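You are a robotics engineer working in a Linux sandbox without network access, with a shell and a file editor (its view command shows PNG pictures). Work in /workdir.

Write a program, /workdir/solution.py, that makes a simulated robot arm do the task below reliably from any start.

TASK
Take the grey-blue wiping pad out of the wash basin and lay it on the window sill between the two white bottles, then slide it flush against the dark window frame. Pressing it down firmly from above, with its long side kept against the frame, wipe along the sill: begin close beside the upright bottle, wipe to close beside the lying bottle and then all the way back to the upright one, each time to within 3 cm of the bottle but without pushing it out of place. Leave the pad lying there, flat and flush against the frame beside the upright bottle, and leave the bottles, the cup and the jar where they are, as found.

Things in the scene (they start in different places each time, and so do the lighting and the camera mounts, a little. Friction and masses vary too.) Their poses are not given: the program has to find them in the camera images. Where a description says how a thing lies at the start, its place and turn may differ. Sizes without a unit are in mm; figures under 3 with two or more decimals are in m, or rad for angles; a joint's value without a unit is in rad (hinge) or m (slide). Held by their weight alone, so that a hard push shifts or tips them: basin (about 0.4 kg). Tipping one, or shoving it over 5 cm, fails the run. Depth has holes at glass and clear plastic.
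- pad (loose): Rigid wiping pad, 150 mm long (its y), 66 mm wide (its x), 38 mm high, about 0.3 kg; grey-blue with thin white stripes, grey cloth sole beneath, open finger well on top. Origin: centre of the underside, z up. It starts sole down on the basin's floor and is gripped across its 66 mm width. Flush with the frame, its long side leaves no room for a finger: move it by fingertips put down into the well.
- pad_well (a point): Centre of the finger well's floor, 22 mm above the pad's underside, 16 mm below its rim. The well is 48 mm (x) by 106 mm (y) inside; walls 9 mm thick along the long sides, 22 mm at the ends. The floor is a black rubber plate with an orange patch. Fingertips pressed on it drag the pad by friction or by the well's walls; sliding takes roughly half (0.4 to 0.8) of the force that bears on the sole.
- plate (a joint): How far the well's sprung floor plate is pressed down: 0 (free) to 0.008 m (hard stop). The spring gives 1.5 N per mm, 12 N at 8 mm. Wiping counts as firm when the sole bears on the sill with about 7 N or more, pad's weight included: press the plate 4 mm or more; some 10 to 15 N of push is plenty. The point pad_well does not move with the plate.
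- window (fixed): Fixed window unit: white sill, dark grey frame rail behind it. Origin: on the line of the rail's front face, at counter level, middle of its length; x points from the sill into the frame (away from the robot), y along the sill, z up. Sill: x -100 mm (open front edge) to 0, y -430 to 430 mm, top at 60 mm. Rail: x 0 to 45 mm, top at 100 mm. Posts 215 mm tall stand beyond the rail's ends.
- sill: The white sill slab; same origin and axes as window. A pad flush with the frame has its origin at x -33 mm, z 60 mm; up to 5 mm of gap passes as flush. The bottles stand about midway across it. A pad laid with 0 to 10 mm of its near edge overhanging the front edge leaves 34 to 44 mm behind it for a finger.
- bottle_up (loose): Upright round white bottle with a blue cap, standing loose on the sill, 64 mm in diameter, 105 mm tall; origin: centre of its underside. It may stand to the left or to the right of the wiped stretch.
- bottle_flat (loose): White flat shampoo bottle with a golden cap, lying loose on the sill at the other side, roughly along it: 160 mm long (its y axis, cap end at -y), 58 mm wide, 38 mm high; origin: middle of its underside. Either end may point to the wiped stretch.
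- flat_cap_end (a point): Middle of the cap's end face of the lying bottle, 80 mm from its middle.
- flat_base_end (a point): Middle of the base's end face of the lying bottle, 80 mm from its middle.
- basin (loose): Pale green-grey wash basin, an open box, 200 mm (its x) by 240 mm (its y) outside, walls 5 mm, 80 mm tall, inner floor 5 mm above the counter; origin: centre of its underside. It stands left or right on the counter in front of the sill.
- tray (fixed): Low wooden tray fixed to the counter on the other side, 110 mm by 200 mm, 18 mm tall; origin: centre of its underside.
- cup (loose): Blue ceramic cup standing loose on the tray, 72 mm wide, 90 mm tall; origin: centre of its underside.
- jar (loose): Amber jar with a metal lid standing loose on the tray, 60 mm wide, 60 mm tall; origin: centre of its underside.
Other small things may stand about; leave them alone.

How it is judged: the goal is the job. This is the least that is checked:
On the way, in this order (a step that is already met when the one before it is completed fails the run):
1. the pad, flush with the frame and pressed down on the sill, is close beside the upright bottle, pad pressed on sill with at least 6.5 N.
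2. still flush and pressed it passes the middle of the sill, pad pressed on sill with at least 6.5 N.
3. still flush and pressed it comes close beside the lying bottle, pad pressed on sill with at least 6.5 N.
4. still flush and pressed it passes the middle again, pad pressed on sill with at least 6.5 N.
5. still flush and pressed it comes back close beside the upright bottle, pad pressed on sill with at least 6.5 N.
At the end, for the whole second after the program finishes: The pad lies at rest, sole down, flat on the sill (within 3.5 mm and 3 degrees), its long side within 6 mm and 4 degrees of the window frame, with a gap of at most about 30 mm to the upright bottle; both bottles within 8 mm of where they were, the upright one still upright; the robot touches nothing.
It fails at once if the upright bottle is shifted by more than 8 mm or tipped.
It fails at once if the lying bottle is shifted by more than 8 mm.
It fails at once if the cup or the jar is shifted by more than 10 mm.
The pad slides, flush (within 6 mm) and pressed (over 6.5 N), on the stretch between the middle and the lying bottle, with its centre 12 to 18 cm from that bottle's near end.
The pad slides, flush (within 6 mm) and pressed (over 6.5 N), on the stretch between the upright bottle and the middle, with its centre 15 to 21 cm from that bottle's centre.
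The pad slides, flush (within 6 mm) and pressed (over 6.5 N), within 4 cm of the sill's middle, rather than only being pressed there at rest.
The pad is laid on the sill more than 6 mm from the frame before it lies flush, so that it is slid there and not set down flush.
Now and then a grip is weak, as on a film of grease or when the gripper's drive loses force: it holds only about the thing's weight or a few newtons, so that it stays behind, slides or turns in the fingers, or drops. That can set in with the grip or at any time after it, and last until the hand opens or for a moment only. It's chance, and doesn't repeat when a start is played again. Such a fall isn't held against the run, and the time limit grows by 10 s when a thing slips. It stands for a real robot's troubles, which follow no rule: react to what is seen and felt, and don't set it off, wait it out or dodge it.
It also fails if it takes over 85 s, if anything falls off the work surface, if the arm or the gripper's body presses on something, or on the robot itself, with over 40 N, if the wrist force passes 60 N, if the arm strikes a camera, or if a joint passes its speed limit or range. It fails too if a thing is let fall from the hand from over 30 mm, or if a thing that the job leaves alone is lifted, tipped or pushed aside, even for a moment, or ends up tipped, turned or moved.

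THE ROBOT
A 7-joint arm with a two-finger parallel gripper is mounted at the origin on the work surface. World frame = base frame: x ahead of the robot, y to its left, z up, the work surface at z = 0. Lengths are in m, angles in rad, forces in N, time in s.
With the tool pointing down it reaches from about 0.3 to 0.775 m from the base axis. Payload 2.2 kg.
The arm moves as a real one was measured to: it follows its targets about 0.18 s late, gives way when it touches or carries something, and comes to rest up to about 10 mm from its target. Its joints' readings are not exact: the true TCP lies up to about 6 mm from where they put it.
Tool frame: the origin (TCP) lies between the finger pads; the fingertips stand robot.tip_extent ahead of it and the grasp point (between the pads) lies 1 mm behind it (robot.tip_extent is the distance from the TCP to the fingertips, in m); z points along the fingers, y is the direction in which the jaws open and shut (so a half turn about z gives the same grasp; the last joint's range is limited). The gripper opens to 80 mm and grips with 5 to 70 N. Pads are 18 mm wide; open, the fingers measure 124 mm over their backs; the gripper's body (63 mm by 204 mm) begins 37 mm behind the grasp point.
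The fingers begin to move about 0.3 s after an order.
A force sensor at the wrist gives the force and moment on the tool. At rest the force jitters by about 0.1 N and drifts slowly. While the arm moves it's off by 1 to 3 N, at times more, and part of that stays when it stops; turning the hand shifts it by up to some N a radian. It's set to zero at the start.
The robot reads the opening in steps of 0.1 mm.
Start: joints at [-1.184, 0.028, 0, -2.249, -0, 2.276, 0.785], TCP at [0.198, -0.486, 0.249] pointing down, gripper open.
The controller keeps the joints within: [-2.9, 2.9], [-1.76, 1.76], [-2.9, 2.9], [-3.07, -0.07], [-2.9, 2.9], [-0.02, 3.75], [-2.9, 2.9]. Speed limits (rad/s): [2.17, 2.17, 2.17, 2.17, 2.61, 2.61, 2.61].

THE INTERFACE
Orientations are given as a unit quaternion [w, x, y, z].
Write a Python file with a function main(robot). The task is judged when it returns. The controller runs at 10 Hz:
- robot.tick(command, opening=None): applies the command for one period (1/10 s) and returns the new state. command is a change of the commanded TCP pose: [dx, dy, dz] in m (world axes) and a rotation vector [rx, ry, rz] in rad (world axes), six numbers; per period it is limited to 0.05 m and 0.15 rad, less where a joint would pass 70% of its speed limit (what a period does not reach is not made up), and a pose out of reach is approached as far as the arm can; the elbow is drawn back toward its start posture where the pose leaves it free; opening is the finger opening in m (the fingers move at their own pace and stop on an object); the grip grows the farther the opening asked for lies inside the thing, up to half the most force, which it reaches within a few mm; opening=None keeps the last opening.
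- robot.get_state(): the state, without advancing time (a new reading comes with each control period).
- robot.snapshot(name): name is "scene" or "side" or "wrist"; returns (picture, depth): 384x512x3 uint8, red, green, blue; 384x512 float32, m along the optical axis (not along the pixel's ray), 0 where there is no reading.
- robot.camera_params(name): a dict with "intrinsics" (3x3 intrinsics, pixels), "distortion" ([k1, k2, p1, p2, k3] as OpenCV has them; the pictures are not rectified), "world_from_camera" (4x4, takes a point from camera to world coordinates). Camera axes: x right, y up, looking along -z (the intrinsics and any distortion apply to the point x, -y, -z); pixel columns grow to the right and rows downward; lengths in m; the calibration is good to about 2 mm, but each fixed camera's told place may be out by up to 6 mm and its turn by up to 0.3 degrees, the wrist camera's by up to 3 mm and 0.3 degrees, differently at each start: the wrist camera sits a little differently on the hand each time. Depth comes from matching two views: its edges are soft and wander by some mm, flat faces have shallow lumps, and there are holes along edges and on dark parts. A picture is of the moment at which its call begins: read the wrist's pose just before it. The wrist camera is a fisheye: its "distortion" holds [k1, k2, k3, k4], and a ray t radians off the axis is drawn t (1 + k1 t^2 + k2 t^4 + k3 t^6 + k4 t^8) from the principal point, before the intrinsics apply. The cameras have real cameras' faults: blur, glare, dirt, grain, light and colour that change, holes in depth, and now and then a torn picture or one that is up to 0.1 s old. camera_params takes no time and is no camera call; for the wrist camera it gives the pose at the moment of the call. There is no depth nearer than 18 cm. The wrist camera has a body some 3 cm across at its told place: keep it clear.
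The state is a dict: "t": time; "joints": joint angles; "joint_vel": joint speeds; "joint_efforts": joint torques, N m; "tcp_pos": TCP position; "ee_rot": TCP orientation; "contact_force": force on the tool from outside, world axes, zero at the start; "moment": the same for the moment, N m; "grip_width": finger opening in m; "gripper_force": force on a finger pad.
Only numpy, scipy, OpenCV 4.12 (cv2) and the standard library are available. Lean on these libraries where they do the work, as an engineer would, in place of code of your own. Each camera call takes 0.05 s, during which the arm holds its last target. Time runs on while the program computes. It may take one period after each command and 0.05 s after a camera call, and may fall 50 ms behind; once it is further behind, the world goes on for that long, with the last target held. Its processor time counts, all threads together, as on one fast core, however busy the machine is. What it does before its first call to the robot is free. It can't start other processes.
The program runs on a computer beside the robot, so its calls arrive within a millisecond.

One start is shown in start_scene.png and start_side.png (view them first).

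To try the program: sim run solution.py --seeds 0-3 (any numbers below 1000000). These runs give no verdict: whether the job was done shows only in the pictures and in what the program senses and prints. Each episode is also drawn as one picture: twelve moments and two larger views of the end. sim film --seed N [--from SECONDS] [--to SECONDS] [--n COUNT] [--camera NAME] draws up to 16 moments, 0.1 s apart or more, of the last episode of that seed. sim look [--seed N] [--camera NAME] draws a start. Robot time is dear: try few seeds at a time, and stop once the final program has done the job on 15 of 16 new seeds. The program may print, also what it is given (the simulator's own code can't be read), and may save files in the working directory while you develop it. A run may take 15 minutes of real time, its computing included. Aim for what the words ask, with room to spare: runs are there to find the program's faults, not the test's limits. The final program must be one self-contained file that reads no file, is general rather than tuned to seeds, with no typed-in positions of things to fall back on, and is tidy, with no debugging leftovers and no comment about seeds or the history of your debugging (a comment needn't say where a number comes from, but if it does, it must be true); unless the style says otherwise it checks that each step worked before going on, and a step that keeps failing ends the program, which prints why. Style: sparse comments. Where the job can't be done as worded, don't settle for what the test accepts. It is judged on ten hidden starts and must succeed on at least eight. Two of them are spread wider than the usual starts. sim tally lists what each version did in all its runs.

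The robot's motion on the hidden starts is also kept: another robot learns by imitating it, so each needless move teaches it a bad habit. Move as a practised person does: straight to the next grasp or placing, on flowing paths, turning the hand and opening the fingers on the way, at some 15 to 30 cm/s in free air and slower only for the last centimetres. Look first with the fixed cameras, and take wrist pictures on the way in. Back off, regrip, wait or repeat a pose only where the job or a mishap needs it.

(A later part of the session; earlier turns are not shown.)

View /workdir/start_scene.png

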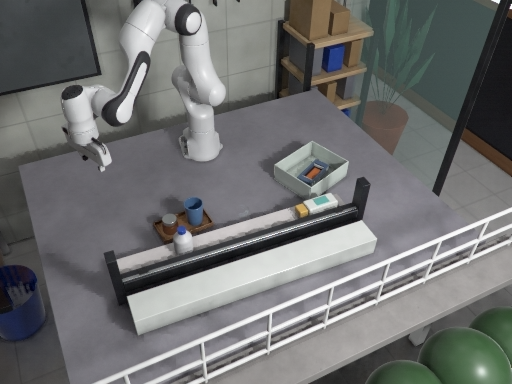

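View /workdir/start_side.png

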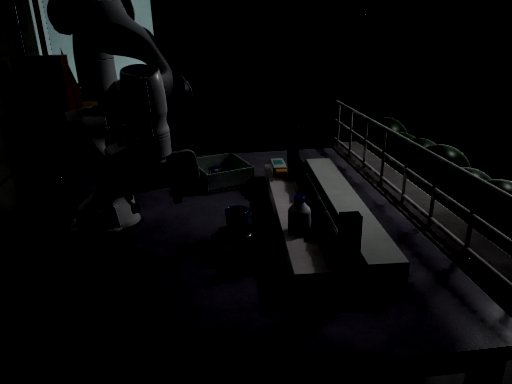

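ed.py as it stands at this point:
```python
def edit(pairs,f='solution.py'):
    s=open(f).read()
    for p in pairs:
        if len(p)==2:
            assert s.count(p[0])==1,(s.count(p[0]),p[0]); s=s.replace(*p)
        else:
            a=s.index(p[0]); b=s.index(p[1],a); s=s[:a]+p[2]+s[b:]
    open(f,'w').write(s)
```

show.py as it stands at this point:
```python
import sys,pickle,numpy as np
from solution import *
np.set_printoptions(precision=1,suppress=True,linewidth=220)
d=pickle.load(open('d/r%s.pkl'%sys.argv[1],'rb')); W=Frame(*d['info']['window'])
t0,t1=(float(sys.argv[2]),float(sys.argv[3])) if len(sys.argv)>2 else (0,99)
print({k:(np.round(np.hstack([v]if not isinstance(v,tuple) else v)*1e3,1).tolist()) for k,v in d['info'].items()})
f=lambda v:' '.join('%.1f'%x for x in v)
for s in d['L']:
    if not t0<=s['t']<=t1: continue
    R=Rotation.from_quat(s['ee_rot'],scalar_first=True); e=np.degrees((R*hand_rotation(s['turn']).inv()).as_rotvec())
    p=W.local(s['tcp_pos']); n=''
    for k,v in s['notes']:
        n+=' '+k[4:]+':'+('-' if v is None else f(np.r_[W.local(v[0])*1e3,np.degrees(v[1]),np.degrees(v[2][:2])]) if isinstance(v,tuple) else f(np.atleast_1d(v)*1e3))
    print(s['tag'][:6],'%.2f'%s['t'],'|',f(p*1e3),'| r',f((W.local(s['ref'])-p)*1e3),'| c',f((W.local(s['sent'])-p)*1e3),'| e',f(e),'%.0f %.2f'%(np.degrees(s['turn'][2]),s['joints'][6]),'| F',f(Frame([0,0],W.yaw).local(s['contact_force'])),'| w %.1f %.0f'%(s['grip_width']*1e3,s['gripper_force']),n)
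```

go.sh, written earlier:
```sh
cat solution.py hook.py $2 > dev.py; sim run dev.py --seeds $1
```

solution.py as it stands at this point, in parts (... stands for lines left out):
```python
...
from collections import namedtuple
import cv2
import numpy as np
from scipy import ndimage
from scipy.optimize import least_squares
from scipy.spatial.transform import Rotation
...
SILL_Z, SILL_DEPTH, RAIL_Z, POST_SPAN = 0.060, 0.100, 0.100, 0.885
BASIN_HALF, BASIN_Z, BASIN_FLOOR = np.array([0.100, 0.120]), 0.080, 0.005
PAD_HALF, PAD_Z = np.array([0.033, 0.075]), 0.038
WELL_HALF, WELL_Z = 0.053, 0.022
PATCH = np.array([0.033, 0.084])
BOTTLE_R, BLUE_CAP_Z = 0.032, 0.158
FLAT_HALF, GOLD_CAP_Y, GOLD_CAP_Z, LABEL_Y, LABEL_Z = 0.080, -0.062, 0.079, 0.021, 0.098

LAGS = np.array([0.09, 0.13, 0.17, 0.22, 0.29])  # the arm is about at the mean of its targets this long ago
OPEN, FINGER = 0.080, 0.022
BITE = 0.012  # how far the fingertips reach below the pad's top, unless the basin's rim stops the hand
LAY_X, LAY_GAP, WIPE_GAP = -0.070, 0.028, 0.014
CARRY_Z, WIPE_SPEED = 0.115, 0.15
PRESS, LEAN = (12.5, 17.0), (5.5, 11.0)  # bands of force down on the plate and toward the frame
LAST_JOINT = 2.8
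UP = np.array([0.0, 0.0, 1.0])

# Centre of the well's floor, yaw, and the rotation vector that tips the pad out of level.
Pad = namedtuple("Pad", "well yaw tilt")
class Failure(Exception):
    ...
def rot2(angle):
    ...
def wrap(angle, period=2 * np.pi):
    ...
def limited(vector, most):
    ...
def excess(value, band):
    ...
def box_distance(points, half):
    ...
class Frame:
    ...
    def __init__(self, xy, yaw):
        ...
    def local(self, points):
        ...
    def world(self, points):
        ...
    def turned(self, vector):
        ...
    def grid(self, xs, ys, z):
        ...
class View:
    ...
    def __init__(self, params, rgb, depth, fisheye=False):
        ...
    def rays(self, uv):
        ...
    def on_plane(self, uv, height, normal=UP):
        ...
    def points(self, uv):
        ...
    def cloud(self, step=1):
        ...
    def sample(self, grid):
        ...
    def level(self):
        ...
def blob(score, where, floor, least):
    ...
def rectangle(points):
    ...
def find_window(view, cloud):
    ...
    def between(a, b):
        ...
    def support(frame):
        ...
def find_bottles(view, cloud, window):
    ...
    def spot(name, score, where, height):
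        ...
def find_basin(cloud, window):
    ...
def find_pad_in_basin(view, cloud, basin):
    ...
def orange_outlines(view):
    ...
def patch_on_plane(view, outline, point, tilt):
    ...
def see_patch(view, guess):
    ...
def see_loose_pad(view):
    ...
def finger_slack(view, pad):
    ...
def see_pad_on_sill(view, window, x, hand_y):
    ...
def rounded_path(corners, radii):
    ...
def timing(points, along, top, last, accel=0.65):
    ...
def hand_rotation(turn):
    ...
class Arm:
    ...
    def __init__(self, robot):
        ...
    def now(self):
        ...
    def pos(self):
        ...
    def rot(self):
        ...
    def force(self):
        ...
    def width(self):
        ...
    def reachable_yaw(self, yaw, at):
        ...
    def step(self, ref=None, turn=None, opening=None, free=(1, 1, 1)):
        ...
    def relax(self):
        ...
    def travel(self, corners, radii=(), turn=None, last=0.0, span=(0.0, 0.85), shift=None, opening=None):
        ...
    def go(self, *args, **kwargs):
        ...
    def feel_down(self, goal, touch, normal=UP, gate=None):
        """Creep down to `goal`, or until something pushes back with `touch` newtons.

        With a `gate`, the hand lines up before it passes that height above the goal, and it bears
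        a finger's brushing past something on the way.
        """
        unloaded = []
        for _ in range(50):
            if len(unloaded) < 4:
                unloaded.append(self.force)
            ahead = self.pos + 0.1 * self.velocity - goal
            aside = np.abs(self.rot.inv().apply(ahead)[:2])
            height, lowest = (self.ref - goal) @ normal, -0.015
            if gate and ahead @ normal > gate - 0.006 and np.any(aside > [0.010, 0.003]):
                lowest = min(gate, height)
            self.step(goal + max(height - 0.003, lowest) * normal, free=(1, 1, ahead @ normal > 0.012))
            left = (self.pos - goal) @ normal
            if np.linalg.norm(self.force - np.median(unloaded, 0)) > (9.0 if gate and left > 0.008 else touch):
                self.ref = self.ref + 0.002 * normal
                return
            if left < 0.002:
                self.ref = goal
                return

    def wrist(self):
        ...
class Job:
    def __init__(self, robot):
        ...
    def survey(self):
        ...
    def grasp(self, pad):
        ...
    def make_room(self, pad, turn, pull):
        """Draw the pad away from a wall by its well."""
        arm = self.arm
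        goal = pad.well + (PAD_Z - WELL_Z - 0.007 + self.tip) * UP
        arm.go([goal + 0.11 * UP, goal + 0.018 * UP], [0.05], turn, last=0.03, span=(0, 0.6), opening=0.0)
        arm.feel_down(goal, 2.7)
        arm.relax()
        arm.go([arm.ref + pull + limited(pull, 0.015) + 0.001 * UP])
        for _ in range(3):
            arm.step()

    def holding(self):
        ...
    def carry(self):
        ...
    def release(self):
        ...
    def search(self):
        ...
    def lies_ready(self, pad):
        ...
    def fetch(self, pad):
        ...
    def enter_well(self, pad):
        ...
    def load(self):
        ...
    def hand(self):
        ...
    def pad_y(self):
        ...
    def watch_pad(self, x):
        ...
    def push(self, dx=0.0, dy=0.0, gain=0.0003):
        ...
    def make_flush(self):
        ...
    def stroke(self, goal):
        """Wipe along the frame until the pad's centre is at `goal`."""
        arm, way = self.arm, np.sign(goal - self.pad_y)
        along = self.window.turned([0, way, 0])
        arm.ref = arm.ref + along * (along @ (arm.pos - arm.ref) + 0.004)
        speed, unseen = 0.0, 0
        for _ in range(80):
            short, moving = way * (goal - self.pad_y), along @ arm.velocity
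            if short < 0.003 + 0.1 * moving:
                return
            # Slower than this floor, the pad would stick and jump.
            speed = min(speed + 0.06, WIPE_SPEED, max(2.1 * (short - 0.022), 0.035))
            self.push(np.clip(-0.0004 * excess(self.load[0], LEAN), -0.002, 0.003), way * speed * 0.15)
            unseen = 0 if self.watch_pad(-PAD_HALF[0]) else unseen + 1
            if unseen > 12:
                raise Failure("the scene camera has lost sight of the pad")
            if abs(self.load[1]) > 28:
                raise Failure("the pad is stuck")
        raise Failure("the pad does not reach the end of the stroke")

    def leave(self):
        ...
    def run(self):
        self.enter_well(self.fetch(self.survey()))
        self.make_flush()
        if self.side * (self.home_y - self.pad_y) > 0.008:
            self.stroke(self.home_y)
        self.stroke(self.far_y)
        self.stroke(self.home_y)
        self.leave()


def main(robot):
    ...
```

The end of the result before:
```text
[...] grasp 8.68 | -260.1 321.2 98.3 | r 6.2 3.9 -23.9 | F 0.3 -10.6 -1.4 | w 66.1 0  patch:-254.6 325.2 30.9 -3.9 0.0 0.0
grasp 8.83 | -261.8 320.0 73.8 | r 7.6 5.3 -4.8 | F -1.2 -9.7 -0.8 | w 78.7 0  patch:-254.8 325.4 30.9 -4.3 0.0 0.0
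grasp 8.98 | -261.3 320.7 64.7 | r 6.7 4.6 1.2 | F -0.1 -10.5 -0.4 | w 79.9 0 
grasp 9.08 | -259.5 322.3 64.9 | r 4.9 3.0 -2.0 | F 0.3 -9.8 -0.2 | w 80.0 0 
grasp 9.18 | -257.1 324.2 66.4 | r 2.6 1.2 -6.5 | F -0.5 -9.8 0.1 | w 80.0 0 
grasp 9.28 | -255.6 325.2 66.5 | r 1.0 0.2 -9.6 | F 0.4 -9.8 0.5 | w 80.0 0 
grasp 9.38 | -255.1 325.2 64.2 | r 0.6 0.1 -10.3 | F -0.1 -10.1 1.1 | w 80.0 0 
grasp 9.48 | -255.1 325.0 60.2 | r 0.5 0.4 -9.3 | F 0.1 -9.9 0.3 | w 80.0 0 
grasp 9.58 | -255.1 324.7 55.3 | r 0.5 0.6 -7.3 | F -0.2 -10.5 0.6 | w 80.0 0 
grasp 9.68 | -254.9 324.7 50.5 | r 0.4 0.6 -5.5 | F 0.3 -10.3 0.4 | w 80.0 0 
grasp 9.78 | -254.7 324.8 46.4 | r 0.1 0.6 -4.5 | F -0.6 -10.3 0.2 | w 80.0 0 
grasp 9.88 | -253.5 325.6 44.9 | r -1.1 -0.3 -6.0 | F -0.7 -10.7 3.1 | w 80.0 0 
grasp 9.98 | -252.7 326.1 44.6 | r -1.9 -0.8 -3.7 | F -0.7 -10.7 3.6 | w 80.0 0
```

```bash
cd /workdir; python3 - <<'E'
from ed import edit
edit([
("+ 0.001 * UP])","+ 0.003 * UP])"),
("        for _ in range(50):\n            if len(unloaded)","        for i in range(50):\n            if len(unloaded)"),
("np.any(aside > [0.010, 0.003])","np.any(aside > [0.010, 0.0025 + 0.0002 * i])"),
("-0.070, 0.028, 0.014","-0.070, 0.028, 0.016"),
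("self.pad_y) > 0.008:","self.pad_y) > 0.006:"),
("        speed, unseen = 0.0, 0\n","        speed, unseen, light = 0.0, 0, 0\n"),
("            if abs(self.load[1]) > 28:","            light = light + 1 if self.load[2] < 5 else 0\n            if light > 6:\n                raise Failure(\"the pad is no longer pressed down\")\n            if abs(self.load[1]) > 28:"),
])
E
cat > far.py <<'E'

_wp=Job.watch_pad; _far=[]
def _watch(j,x):
    if _S and abs(_S[-1][1]-j.far_y)<1e-9 and not _far:
        V=j.arm.wrist(); h=j.hand; _far.append(1)
        im=np.nan_to_num(V.sample(j.window.grid(h[0]+np.arange(-.06,.04,.0004),h[1]-j.side*np.arange(.04,.125,.0004),.097)))[...,::-1]
        im=np.clip(im*200/np.percentile(im,97),0,255).astype(np.uint8); im[::8,::25]=(0,0,255); cv2.imwrite('d/far%d.png'%abs(j.far_y*1e5),im)
    return _wp(j,x)
Job.watch_pad=_watch
E
for p in "32 8" "0 10" "5 10" "4 9"; do set -- $p; (cat after.py summ.py far.py drop.py; echo "_K=$2") > x.py; bash go.sh $1 x.py| grep -v "File\|\^\|1 run" | tee out; python3 show.py $(grep -o 'd/r[0-9]*' out | tr -dc 0-9) | grep loose|cut -d'|' -f1,7; done
```

```text
seed 32: ran (26.0 s, 0.15 s of it while the program computed)
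  peaks (forces smoothed over 0.04 s; joint_speed as a share of its limit): {'wrist_N': 25.42, 'joint_speed': 0.51}
  printed:
    DROP order at 6.3
    The pad is not on the sill yet; reaching for it again.
    STROKE z 10.5..19.0 lean 0.5..15.0 drag 5.7 xback 0.3 zrange 1.0 miss 0/30 q7 2.86
      grip min 0 hang 36.0 {'grasp': 8.0, 'carry': 4.2, 'searc': 0.9, 'relea': 1.0, 'enter': 1.8, 'make_': 1.1, 'strok': 4.4, 'leave': 0.9}
    REST [[-1.0, 4.6, -1.0], [1.0, 2.6, -5.0]]
    CHECK t=22.8 gap 7.7  to frame 0.3  yaw -1.9  cap-scene dy -1.4 edge dx 7.0
    d/r8145.pkl
seed 32 drawn, picture: /workdir/pics/film_44_32.png
search 7.80 | w 80.0 0  loose_pad:-268.8 76.8 30.0 4.3 0.0 0.0
seed 0: ran (31.42 s, 0.17 s of it while the program computed)
  peaks (forces smoothed over 0.04 s; joint_speed as a share of its limit): {'wrist_N': 25.85, 'joint_speed': 0.38}
  printed:
    DROP order at 4.975
    The pad is not on the sill yet; reaching for it again.
    The pad is not on the sill yet; reaching for it again.
    STROKE z 10.5..19.3 lean 0.3..15.3 drag 4.7 xback 0.7 zrange 1.0 miss 0/36 q7 2.68
      grip min 0 hang 35.6 {'grasp': 6.7, 'carry': 5.1, 'searc': 2.5, 'make_': 4.1, 'relea': 1.0, 'enter': 1.9, 'strok': 5.1, 'leave': 0.9}
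    REST [[-1.0, 4.9, -7.0], [1.0, 4.6, -9.0]]
    CHECK t=28.2 gap 12.4  to frame 0.8  yaw -0.9  cap-scene dy 0.6 edge dx 7.5
    d/r9471.pkl
seed 0 drawn, picture: /workdir/pics/film_45_0.png
search 6.78 | w 80.0 0  loose_pad:-200.0 -255.5 31.4 -16.5 0.0 0.0
search 11.22 | w 0.5 0  loose_pad:-231.6 -246.2 30.6 -18.3 0.0 0.0
seed 5: ran (27.96 s, 0.16 s of it while the program computed)
  peaks (forces smoothed over 0.04 s; joint_speed as a share of its limit): {'wrist_N': 25.67, 'joint_speed': 0.33}
  printed:
    DROP order at 7.1583
    The pad is not on the sill yet; reaching for it again.
    STROKE z 10.1..19.0 lean 0.7..14.7 drag 5.0 xback 0.4 zrange 0.9 miss 0/34 q7 0.79
      grip min 0 hang 34.5 {'grasp': 8.1, 'carry': 4.8, 'searc': 1.1, 'relea': 1.0, 'enter': 2.0, 'make_': 1.2, 'strok': 5.0, 'leave': 1.0}
    REST [[1.0, 3.6, -6.0], [-1.0, 5.5, -2.0]]
    CHECK t=24.7 gap 14.2  to frame 1.1  yaw -2.1  cap-scene dy -1.7 edge dx 3.5
    d/r5803.pkl
seed 5 drawn, picture: /workdir/pics/film_46_5.png
search 8.86 | w 80.0 0  loose_pad:-255.4 288.1 103.0 -14.7 0.0 0.0
seed 4: ran (39.79 s, 0.14 s of it while the program computed)
  peaks (forces smoothed over 0.04 s; joint_speed as a share of its limit): {'wrist_N': 27.25, 'joint_speed': 0.6}
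  printed:
    DROP order at 4.6917
    The pad is not on the sill yet; reaching for it again.
    The pad is not on the sill yet; reaching for it again.
    The pad is not on the sill yet; reaching for it again.
    The pad is not on the sill yet; reaching for it again.
    STROKE z 10.4..19.1 lean 1.3..15.9 drag 6.3 xback 0.2 zrange 0.6 miss 0/29 q7 2.65
      grip min 0 hang 38.1 {'grasp': 12.6, 'carry': 5.8, 'searc': 4.7, 'make_': 4.5, 'relea': 1.0, 'enter': 1.5, 'strok': 4.0, 'leave': 0.9}
    REST [[-1.0, 8.7, -1.0], [1.0, 2.7, -2.0]]
    CHECK t=36.5 gap 10.9  to frame 1.9  yaw -1.6  cap-scene dy -0.3 edge dx 12.0
    d/r5575.pkl
seed 4 drawn, picture: /workdir/pics/film_47_4.png
search 6.39 | w 80.0 0  loose_pad:-184.0 -263.9 65.2 -4.5 33.6 -3.3
search 11.39 | w 80.0 0  loose_pad:-195.0 -248.0 65.2 -1.5 33.6 -1.4
search 16.49 | w 80.0 0  loose_pad:-268.0 -215.6 25.8 -10.5 0.0 0.0
search 21.14 | w 0.5 0  loose_pad:-215.4 -222.0 26.8 -10.7 0.0 0.0
```

```bash
cd /workdir; python3 show.py 5575 6.3 22 | cut -d'|' -f1,2,5,6,7 | awk 'NR%2==0' | cut -c1-150; python3 -c "
import cv2,glob,numpy as np
f=sorted(glob.glob('d/far*.png'));print(f);cv2.imwrite('a.png',cv2.resize(np.hstack([cv2.imread(x) for x in f]),None,fx=2,fy=2))"; sim film --seed 4 --from 5 --to 20 --n 16 --camera side
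```

View /workdir/a.png

```text
search 6.39 | -188.0 -258.3 198.8 | e -0.7 0.2 -0.1 -107 2.11 | F -0.6 1.8 0.2 | w 80.0 0  loose_pad:-184.0 -263.9 65.2 -4.5 33.6 -3.3
grasp 6.69 | -187.5 -259.6 201.6 | e -6.0 0.8 -1.9 -105 2.08 | F 0.1 3.1 -0.3 | w 80.0 0  patch:-184.2 -264.1 65.1 -4.6 33.6 -3.3
grasp 6.99 | -194.7 -289.8 205.6 | e -16.6 4.3 -6.3 -97 1.81 | F 1.3 2.1 1.5 | w 80.0 0  patch:-185.5 -265.0 64.4 -5.0 33.6 -3.3
grasp 7.29 | -196.0 -324.2 174.0 | e -7.7 3.4 -2.8 -95 1.52 | F 0.3 -0.8 1.4 | w 80.0 0  patch:-186.9 -265.1 64.3 -5.0 33.6 -3.3
grasp 7.59 | -186.4 -306.9 112.7 | e 2.7 0.8 1.5 -95 1.38 | F -1.1 -0.0 -0.6 | w 80.0 0  patch:-187.3 -263.6 65.3 -5.3 33.6 -3.3
grasp 7.89 | -175.2 -292.6 93.3 | e 3.3 -0.4 2.3 -95 1.37 | F 0.5 0.9 -0.8 | w 80.0 0 
grasp 8.09 | -175.5 -291.4 90.9 | e 2.1 -0.8 1.8 -95 1.37 | F -0.4 -0.4 -1.3 | w 80.0 0 
grasp 8.29 | -180.6 -285.9 87.9 | e 1.0 -0.9 1.1 -95 1.37 | F 1.0 -0.1 -0.3 | w 80.0 1 
grasp 8.49 | -184.7 -281.7 87.9 | e 0.3 -0.9 0.9 -95 1.37 | F 0.4 0.4 -0.9 | w 80.0 1 
grasp 8.69 | -187.0 -278.5 87.2 | e -0.0 -1.0 0.8 -95 1.37 | F 1.4 -0.4 0.6 | w 80.0 1 
grasp 8.89 | -187.6 -275.1 84.1 | e -0.2 -0.8 0.6 -95 1.37 | F 0.2 -1.7 6.1 | w 80.0 4 
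grasp 9.09 | -187.6 -274.8 83.9 | e -0.2 -0.8 0.3 -95 1.37 | F -0.1 -3.2 7.5 | w 80.0 5 
grasp 9.29 | -187.6 -272.9 83.7 | e -0.1 -0.6 0.0 -95 1.38 | F -0.3 -2.6 7.0 | w 80.0 4 
grasp 9.49 | -186.4 -270.6 83.8 | e 0.0 -0.4 -0.2 -95 1.39 | F 2.1 -1.0 5.1 | w 73.9 4 
grasp 9.69 | -184.1 -267.0 84.0 | e 0.1 -0.4 -0.1 -95 1.40 | F 2.4 -0.2 4.8 | w 54.4 3 
grasp 9.89 | -183.4 -266.1 84.0 | e 0.1 -0.3 -0.2 -95 1.40 | F 2.2 -0.7 4.7 | w 50.1 3 
grasp 10.09 | -183.4 -266.1 84.1 | e 0.2 -0.3 -0.3 -95 1.40 | F 2.3 -0.7 4.1 | w 50.0 3 
search 10.29 | -182.9 -265.3 84.8 | e 3.2 -0.5 -0.6 -95 1.41 | F -0.4 -0.5 -1.1 | w 50.0 0 
search 10.49 | -182.5 -266.4 95.0 | e 14.2 -1.0 -0.6 -95 1.46 | F -1.8 -0.2 -2.8 | w 56.2 0 
search 10.69 | -176.9 -270.9 133.1 | e 14.0 -0.2 0.1 -95 1.63 | F -0.7 -1.1 -0.2 | w 75.7 0 
search 10.89 | -174.9 -258.7 182.7 | e 3.2 0.6 0.8 -95 1.84 | F -0.5 2.7 1.4 | w 79.9 0 
search 11.09 | -186.7 -254.4 204.8 | e 0.0 0.2 0.0 -95 1.89 | F -0.6 2.5 1.5 | w 80.0 0 
search 11.29 | -194.7 -263.3 203.5 | e -0.4 0.1 -1.0 -95 1.89 | F -1.0 1.4 -0.2 | w 80.0 0 
grasp 11.54 | -193.9 -263.6 200.2 | e -1.2 0.0 -1.1 -95 1.89 | F -0.4 2.1 -0.3 | w 80.0 0  patch:-195.0 -248.0 65.1 -1.5 33.6 -1.4
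grasp 11.84 | -194.5 -271.5 198.0 | e -16.2 1.6 -2.7 -93 1.80 | F -0.4 2.1 0.5 | w 80.0 0  patch:-195.5 -248.4 64.9 -1.9 33.6 -1.4
grasp 12.14 | -200.3 -306.3 184.0 | e -14.9 2.5 -2.3 -92 1.54 | F -0.2 -0.9 1.3 | w 80.0 0  patch:-197.3 -249.2 64.4 -2.5 33.6 -1.4
grasp 12.44 | -197.2 -299.3 128.3 | e -0.9 1.2 0.1 -92 1.38 | F -1.0 -0.2 -1.5 | w 80.0 0  patch:-198.1 -248.3 65.0 -2.0 33.6 -1.4
grasp 12.74 | -189.1 -275.4 92.8 | e 3.0 0.7 1.3 -92 1.35 | F -0.9 1.1 -1.8 | w 80.0 0  patch:-197.8 -247.2 65.8 -1.4 33.6 -1.4
grasp 12.99 | -184.4 -275.0 93.2 | e 2.1 0.0 1.1 -92 1.35 | F 0.2 -0.0 -0.4 | w 80.0 0 
grasp 13.19 | -189.0 -270.9 89.9 | e 1.3 -0.1 0.6 -92 1.35 | F -0.5 0.6 -0.9 | w 80.0 0 
grasp 13.39 | -194.9 -264.8 87.5 | e 0.7 -0.0 0.3 -92 1.35 | F -0.7 1.1 -0.7 | w 80.0 0 
grasp 13.59 | -197.9 -260.9 86.3 | e 0.3 -0.1 0.2 -92 1.35 | F -0.5 0.7 -0.6 | w 80.0 0 
grasp 13.79 | -198.8 -257.3 82.7 | e -0.0 -0.2 0.1 -92 1.35 | F -0.2 -0.1 -0.7 | w 80.0 0 
grasp 13.99 | -198.9 -254.0 79.9 | e -0.2 -0.3 0.1 -92 1.35 | F 0.3 0.2 -0.1 | w 80.0 0 
grasp 14.19 | -199.0 -251.2 77.8 | e -0.3 -0.3 0.1 -92 1.35 | F 0.5 0.2 -0.5 | w 80.0 0 
grasp 14.39 | -199.0 -251.3 77.9 | e -0.3 -0.4 0.0 -92 1.35 | F 0.3 1.2 -1.5 | w 80.0 0 
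grasp 14.59 | -199.1 -251.5 78.1 | e -0.2 -0.4 -0.0 -92 1.35 | F 0.4 1.1 -1.1 | w 70.7 35 
carry 14.79 | -199.2 -251.6 78.2 | e -0.2 -0.5 -0.1 -92 1.35 | F 0.6 -0.2 -3.2 | w 70.7 35 
carry 14.99 | -200.0 -251.5 85.3 | e 0.5 -0.5 0.1 -92 1.35 | F -1.5 0.4 -7.8 | w 70.6 35 
carry 15.19 | -196.0 -250.6 116.1 | e 2.0 -1.1 0.4 -92 1.37 | F -0.8 -0.4 -8.4 | w 71.0 35 
carry 15.39 | -182.5 -236.5 149.6 | e 3.3 -1.5 0.3 -92 1.43 | F 0.2 -2.5 -5.9 | w 72.0 34 
search 15.59 | -161.4 -196.4 158.4 | e 3.8 -0.8 0.4 -92 1.52 | F 1.7 2.6 -7.1 | w 72.5 33 
search 15.79 | -159.2 -187.0 165.8 | e 10.0 0.2 1.0 -92 1.59 | F 0.5 3.6 -7.5 | w 72.8 32 
search 15.99 | -174.3 -234.0 192.5 | e 11.3 0.3 -0.1 -92 1.69 | F -0.8 -1.5 0.5 | w 79.8 0 
search 16.19 | -190.8 -255.7 210.1 | e 2.3 0.3 -0.5 -92 1.81 | F -1.6 1.3 0.7 | w 80.0 0 
search 16.39 | -199.1 -255.1 207.3 | e 0.3 0.1 -0.4 -92 1.83 | F -0.3 1.8 0.1 | w 80.0 0 
grasp 16.64 | -202.6 -258.9 203.8 | e -0.2 -0.1 -0.4 -93 1.83 | F -0.0 1.0 -0.0 | w 80.0 0  patch:-267.5 -214.2 25.8 -10.4 0.0 0.0 er_slack:-22.1 45.0
make_r 16.94 | -205.9 -255.2 198.2 | e -0.1 0.1 0.4 -93 1.83 | F -0.4 2.1 0.5 | w 80.0 0 
make_r 17.14 | -211.5 -249.5 189.9 | e 0.0 0.3 1.6 -95 1.84 | F 0.2 1.2 0.4 | w 80.0 0 
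make_r 17.34 | -229.9 -238.8 174.1 | e 0.0 0.5 3.5 -99 1.88 | F 0.6 1.9 1.7 | w 64.3 0 
make_r 17.54 | -257.0 -221.6 144.8 | e -0.1 0.3 1.6 -100 1.94 | F -1.2 2.8 0.4 | w 44.4 0 
make_r 17.74 | -273.9 -210.8 113.2 | e -0.5 -0.4 0.1 -100 1.98 | F -0.0 2.5 0.5 | w 24.4 0 
make_r 17.94 | -277.4 -209.1 82.6 | e -0.4 -0.4 -0.3 -100 2.00 | F -0.4 2.3 -0.4 | w 4.4 0 
make_r 18.14 | -276.6 -209.2 62.0 | e -0.0 -0.2 -0.3 -100 2.01 | F -0.7 2.2 -0.2 | w 0.5 0 
make_r 18.34 | -269.9 -212.5 56.5 | e 0.0 -0.1 -0.3 -100 2.01 | F 0.2 1.4 -0.4 | w 0.5 0 
make_r 18.54 | -266.7 -214.3 52.6 | e -0.0 -0.1 -0.2 -100 2.01 | F -0.5 1.9 0.4 | w 0.5 0 
make_r 18.74 | -267.0 -214.2 46.6 | e 0.0 -0.0 -0.2 -100 2.01 | F -0.5 2.0 0.2 | w 0.5 0 
make_r 18.94 | -266.7 -214.5 43.0 | e -0.1 -0.1 -0.2 -100 2.01 | F -1.4 2.0 3.9 | w 0.5 0 
make_r 19.14 | -260.8 -215.3 43.3 | e -0.3 -0.4 0.1 -100 2.01 | F -1.2 2.1 0.8 | w 0.5 0 
make_r 19.34 | -240.8 -217.2 43.6 | e -0.4 -0.5 0.4 -100 2.02 | F -1.4 2.2 1.4 | w 0.5 0 
make_r 19.54 | -218.8 -219.3 43.5 | e -0.3 -0.4 0.5 -100 2.04 | F -1.6 2.5 1.6 | w 0.5 1 
make_r 19.74 | -209.5 -221.1 43.5 | e -0.3 -0.2 0.4 -100 2.04 | F -2.3 2.2 3.0 | w 0.5 1 
search 19.94 | -209.3 -221.4 43.0 | e -0.2 0.0 0.3 -100 2.05 | F -0.9 2.4 0.4 | w 0.5 0 
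search 20.14 | -208.3 -222.2 43.6 | e -0.0 0.3 0.3 -100 2.05 | F -1.3 2.8 -0.9 | w 0.5 0 
search 20.34 | -204.3 -225.5 61.7 | e -0.1 0.7 0.1 -100 2.05 | F -1.4 1.5 -0.6 | w 0.5 0 
search 20.54 | -199.1 -230.1 116.8 | e -0.5 0.5 -0.5 -100 2.05 | F -0.1 0.8 -0.3 | w 0.5 0 
search 20.74 | -199.9 -228.1 172.7 | e -0.8 0.1 -1.0 -100 2.05 | F -0.7 1.4 1.0 | w 0.5 0 
search 20.94 | -205.0 -222.7 199.2 | e -0.6 0.1 -1.3 -100 2.05 | F -1.2 1.7 0.6 | w 0.5 0 
search 21.14 | -210.4 -219.1 199.6 | e -0.2 0.3 -1.0 -100 2.04 | F -0.6 2.2 0.2 | w 0.5 0  loose_pad:-215.4 -222.0 26.8 -10.7 0.0 0.0
grasp 21.44 | -213.7 -217.1 196.3 | e 0.2 0.7 -0.0 -101 2.02 | F -0.0 1.9 0.8 | w 6.7 0  patch:-215.5 -222.3 26.8 -10.5 0.0 0.0 er_slack:31.6 45.0
grasp 21.74 | -218.6 -216.5 169.2 | e 0.2 0.1 0.2 -101 2.01 | F -1.8 2.5 0.2 | w 36.1 0  patch:-215.9 -223.7 26.8 -10.7 0.0 0.0
['d/far10582.png', 'd/far10915.png', 'd/far12326.png', 'd/far8691.png']
picture: /workdir/pics/part_0_4.png
```

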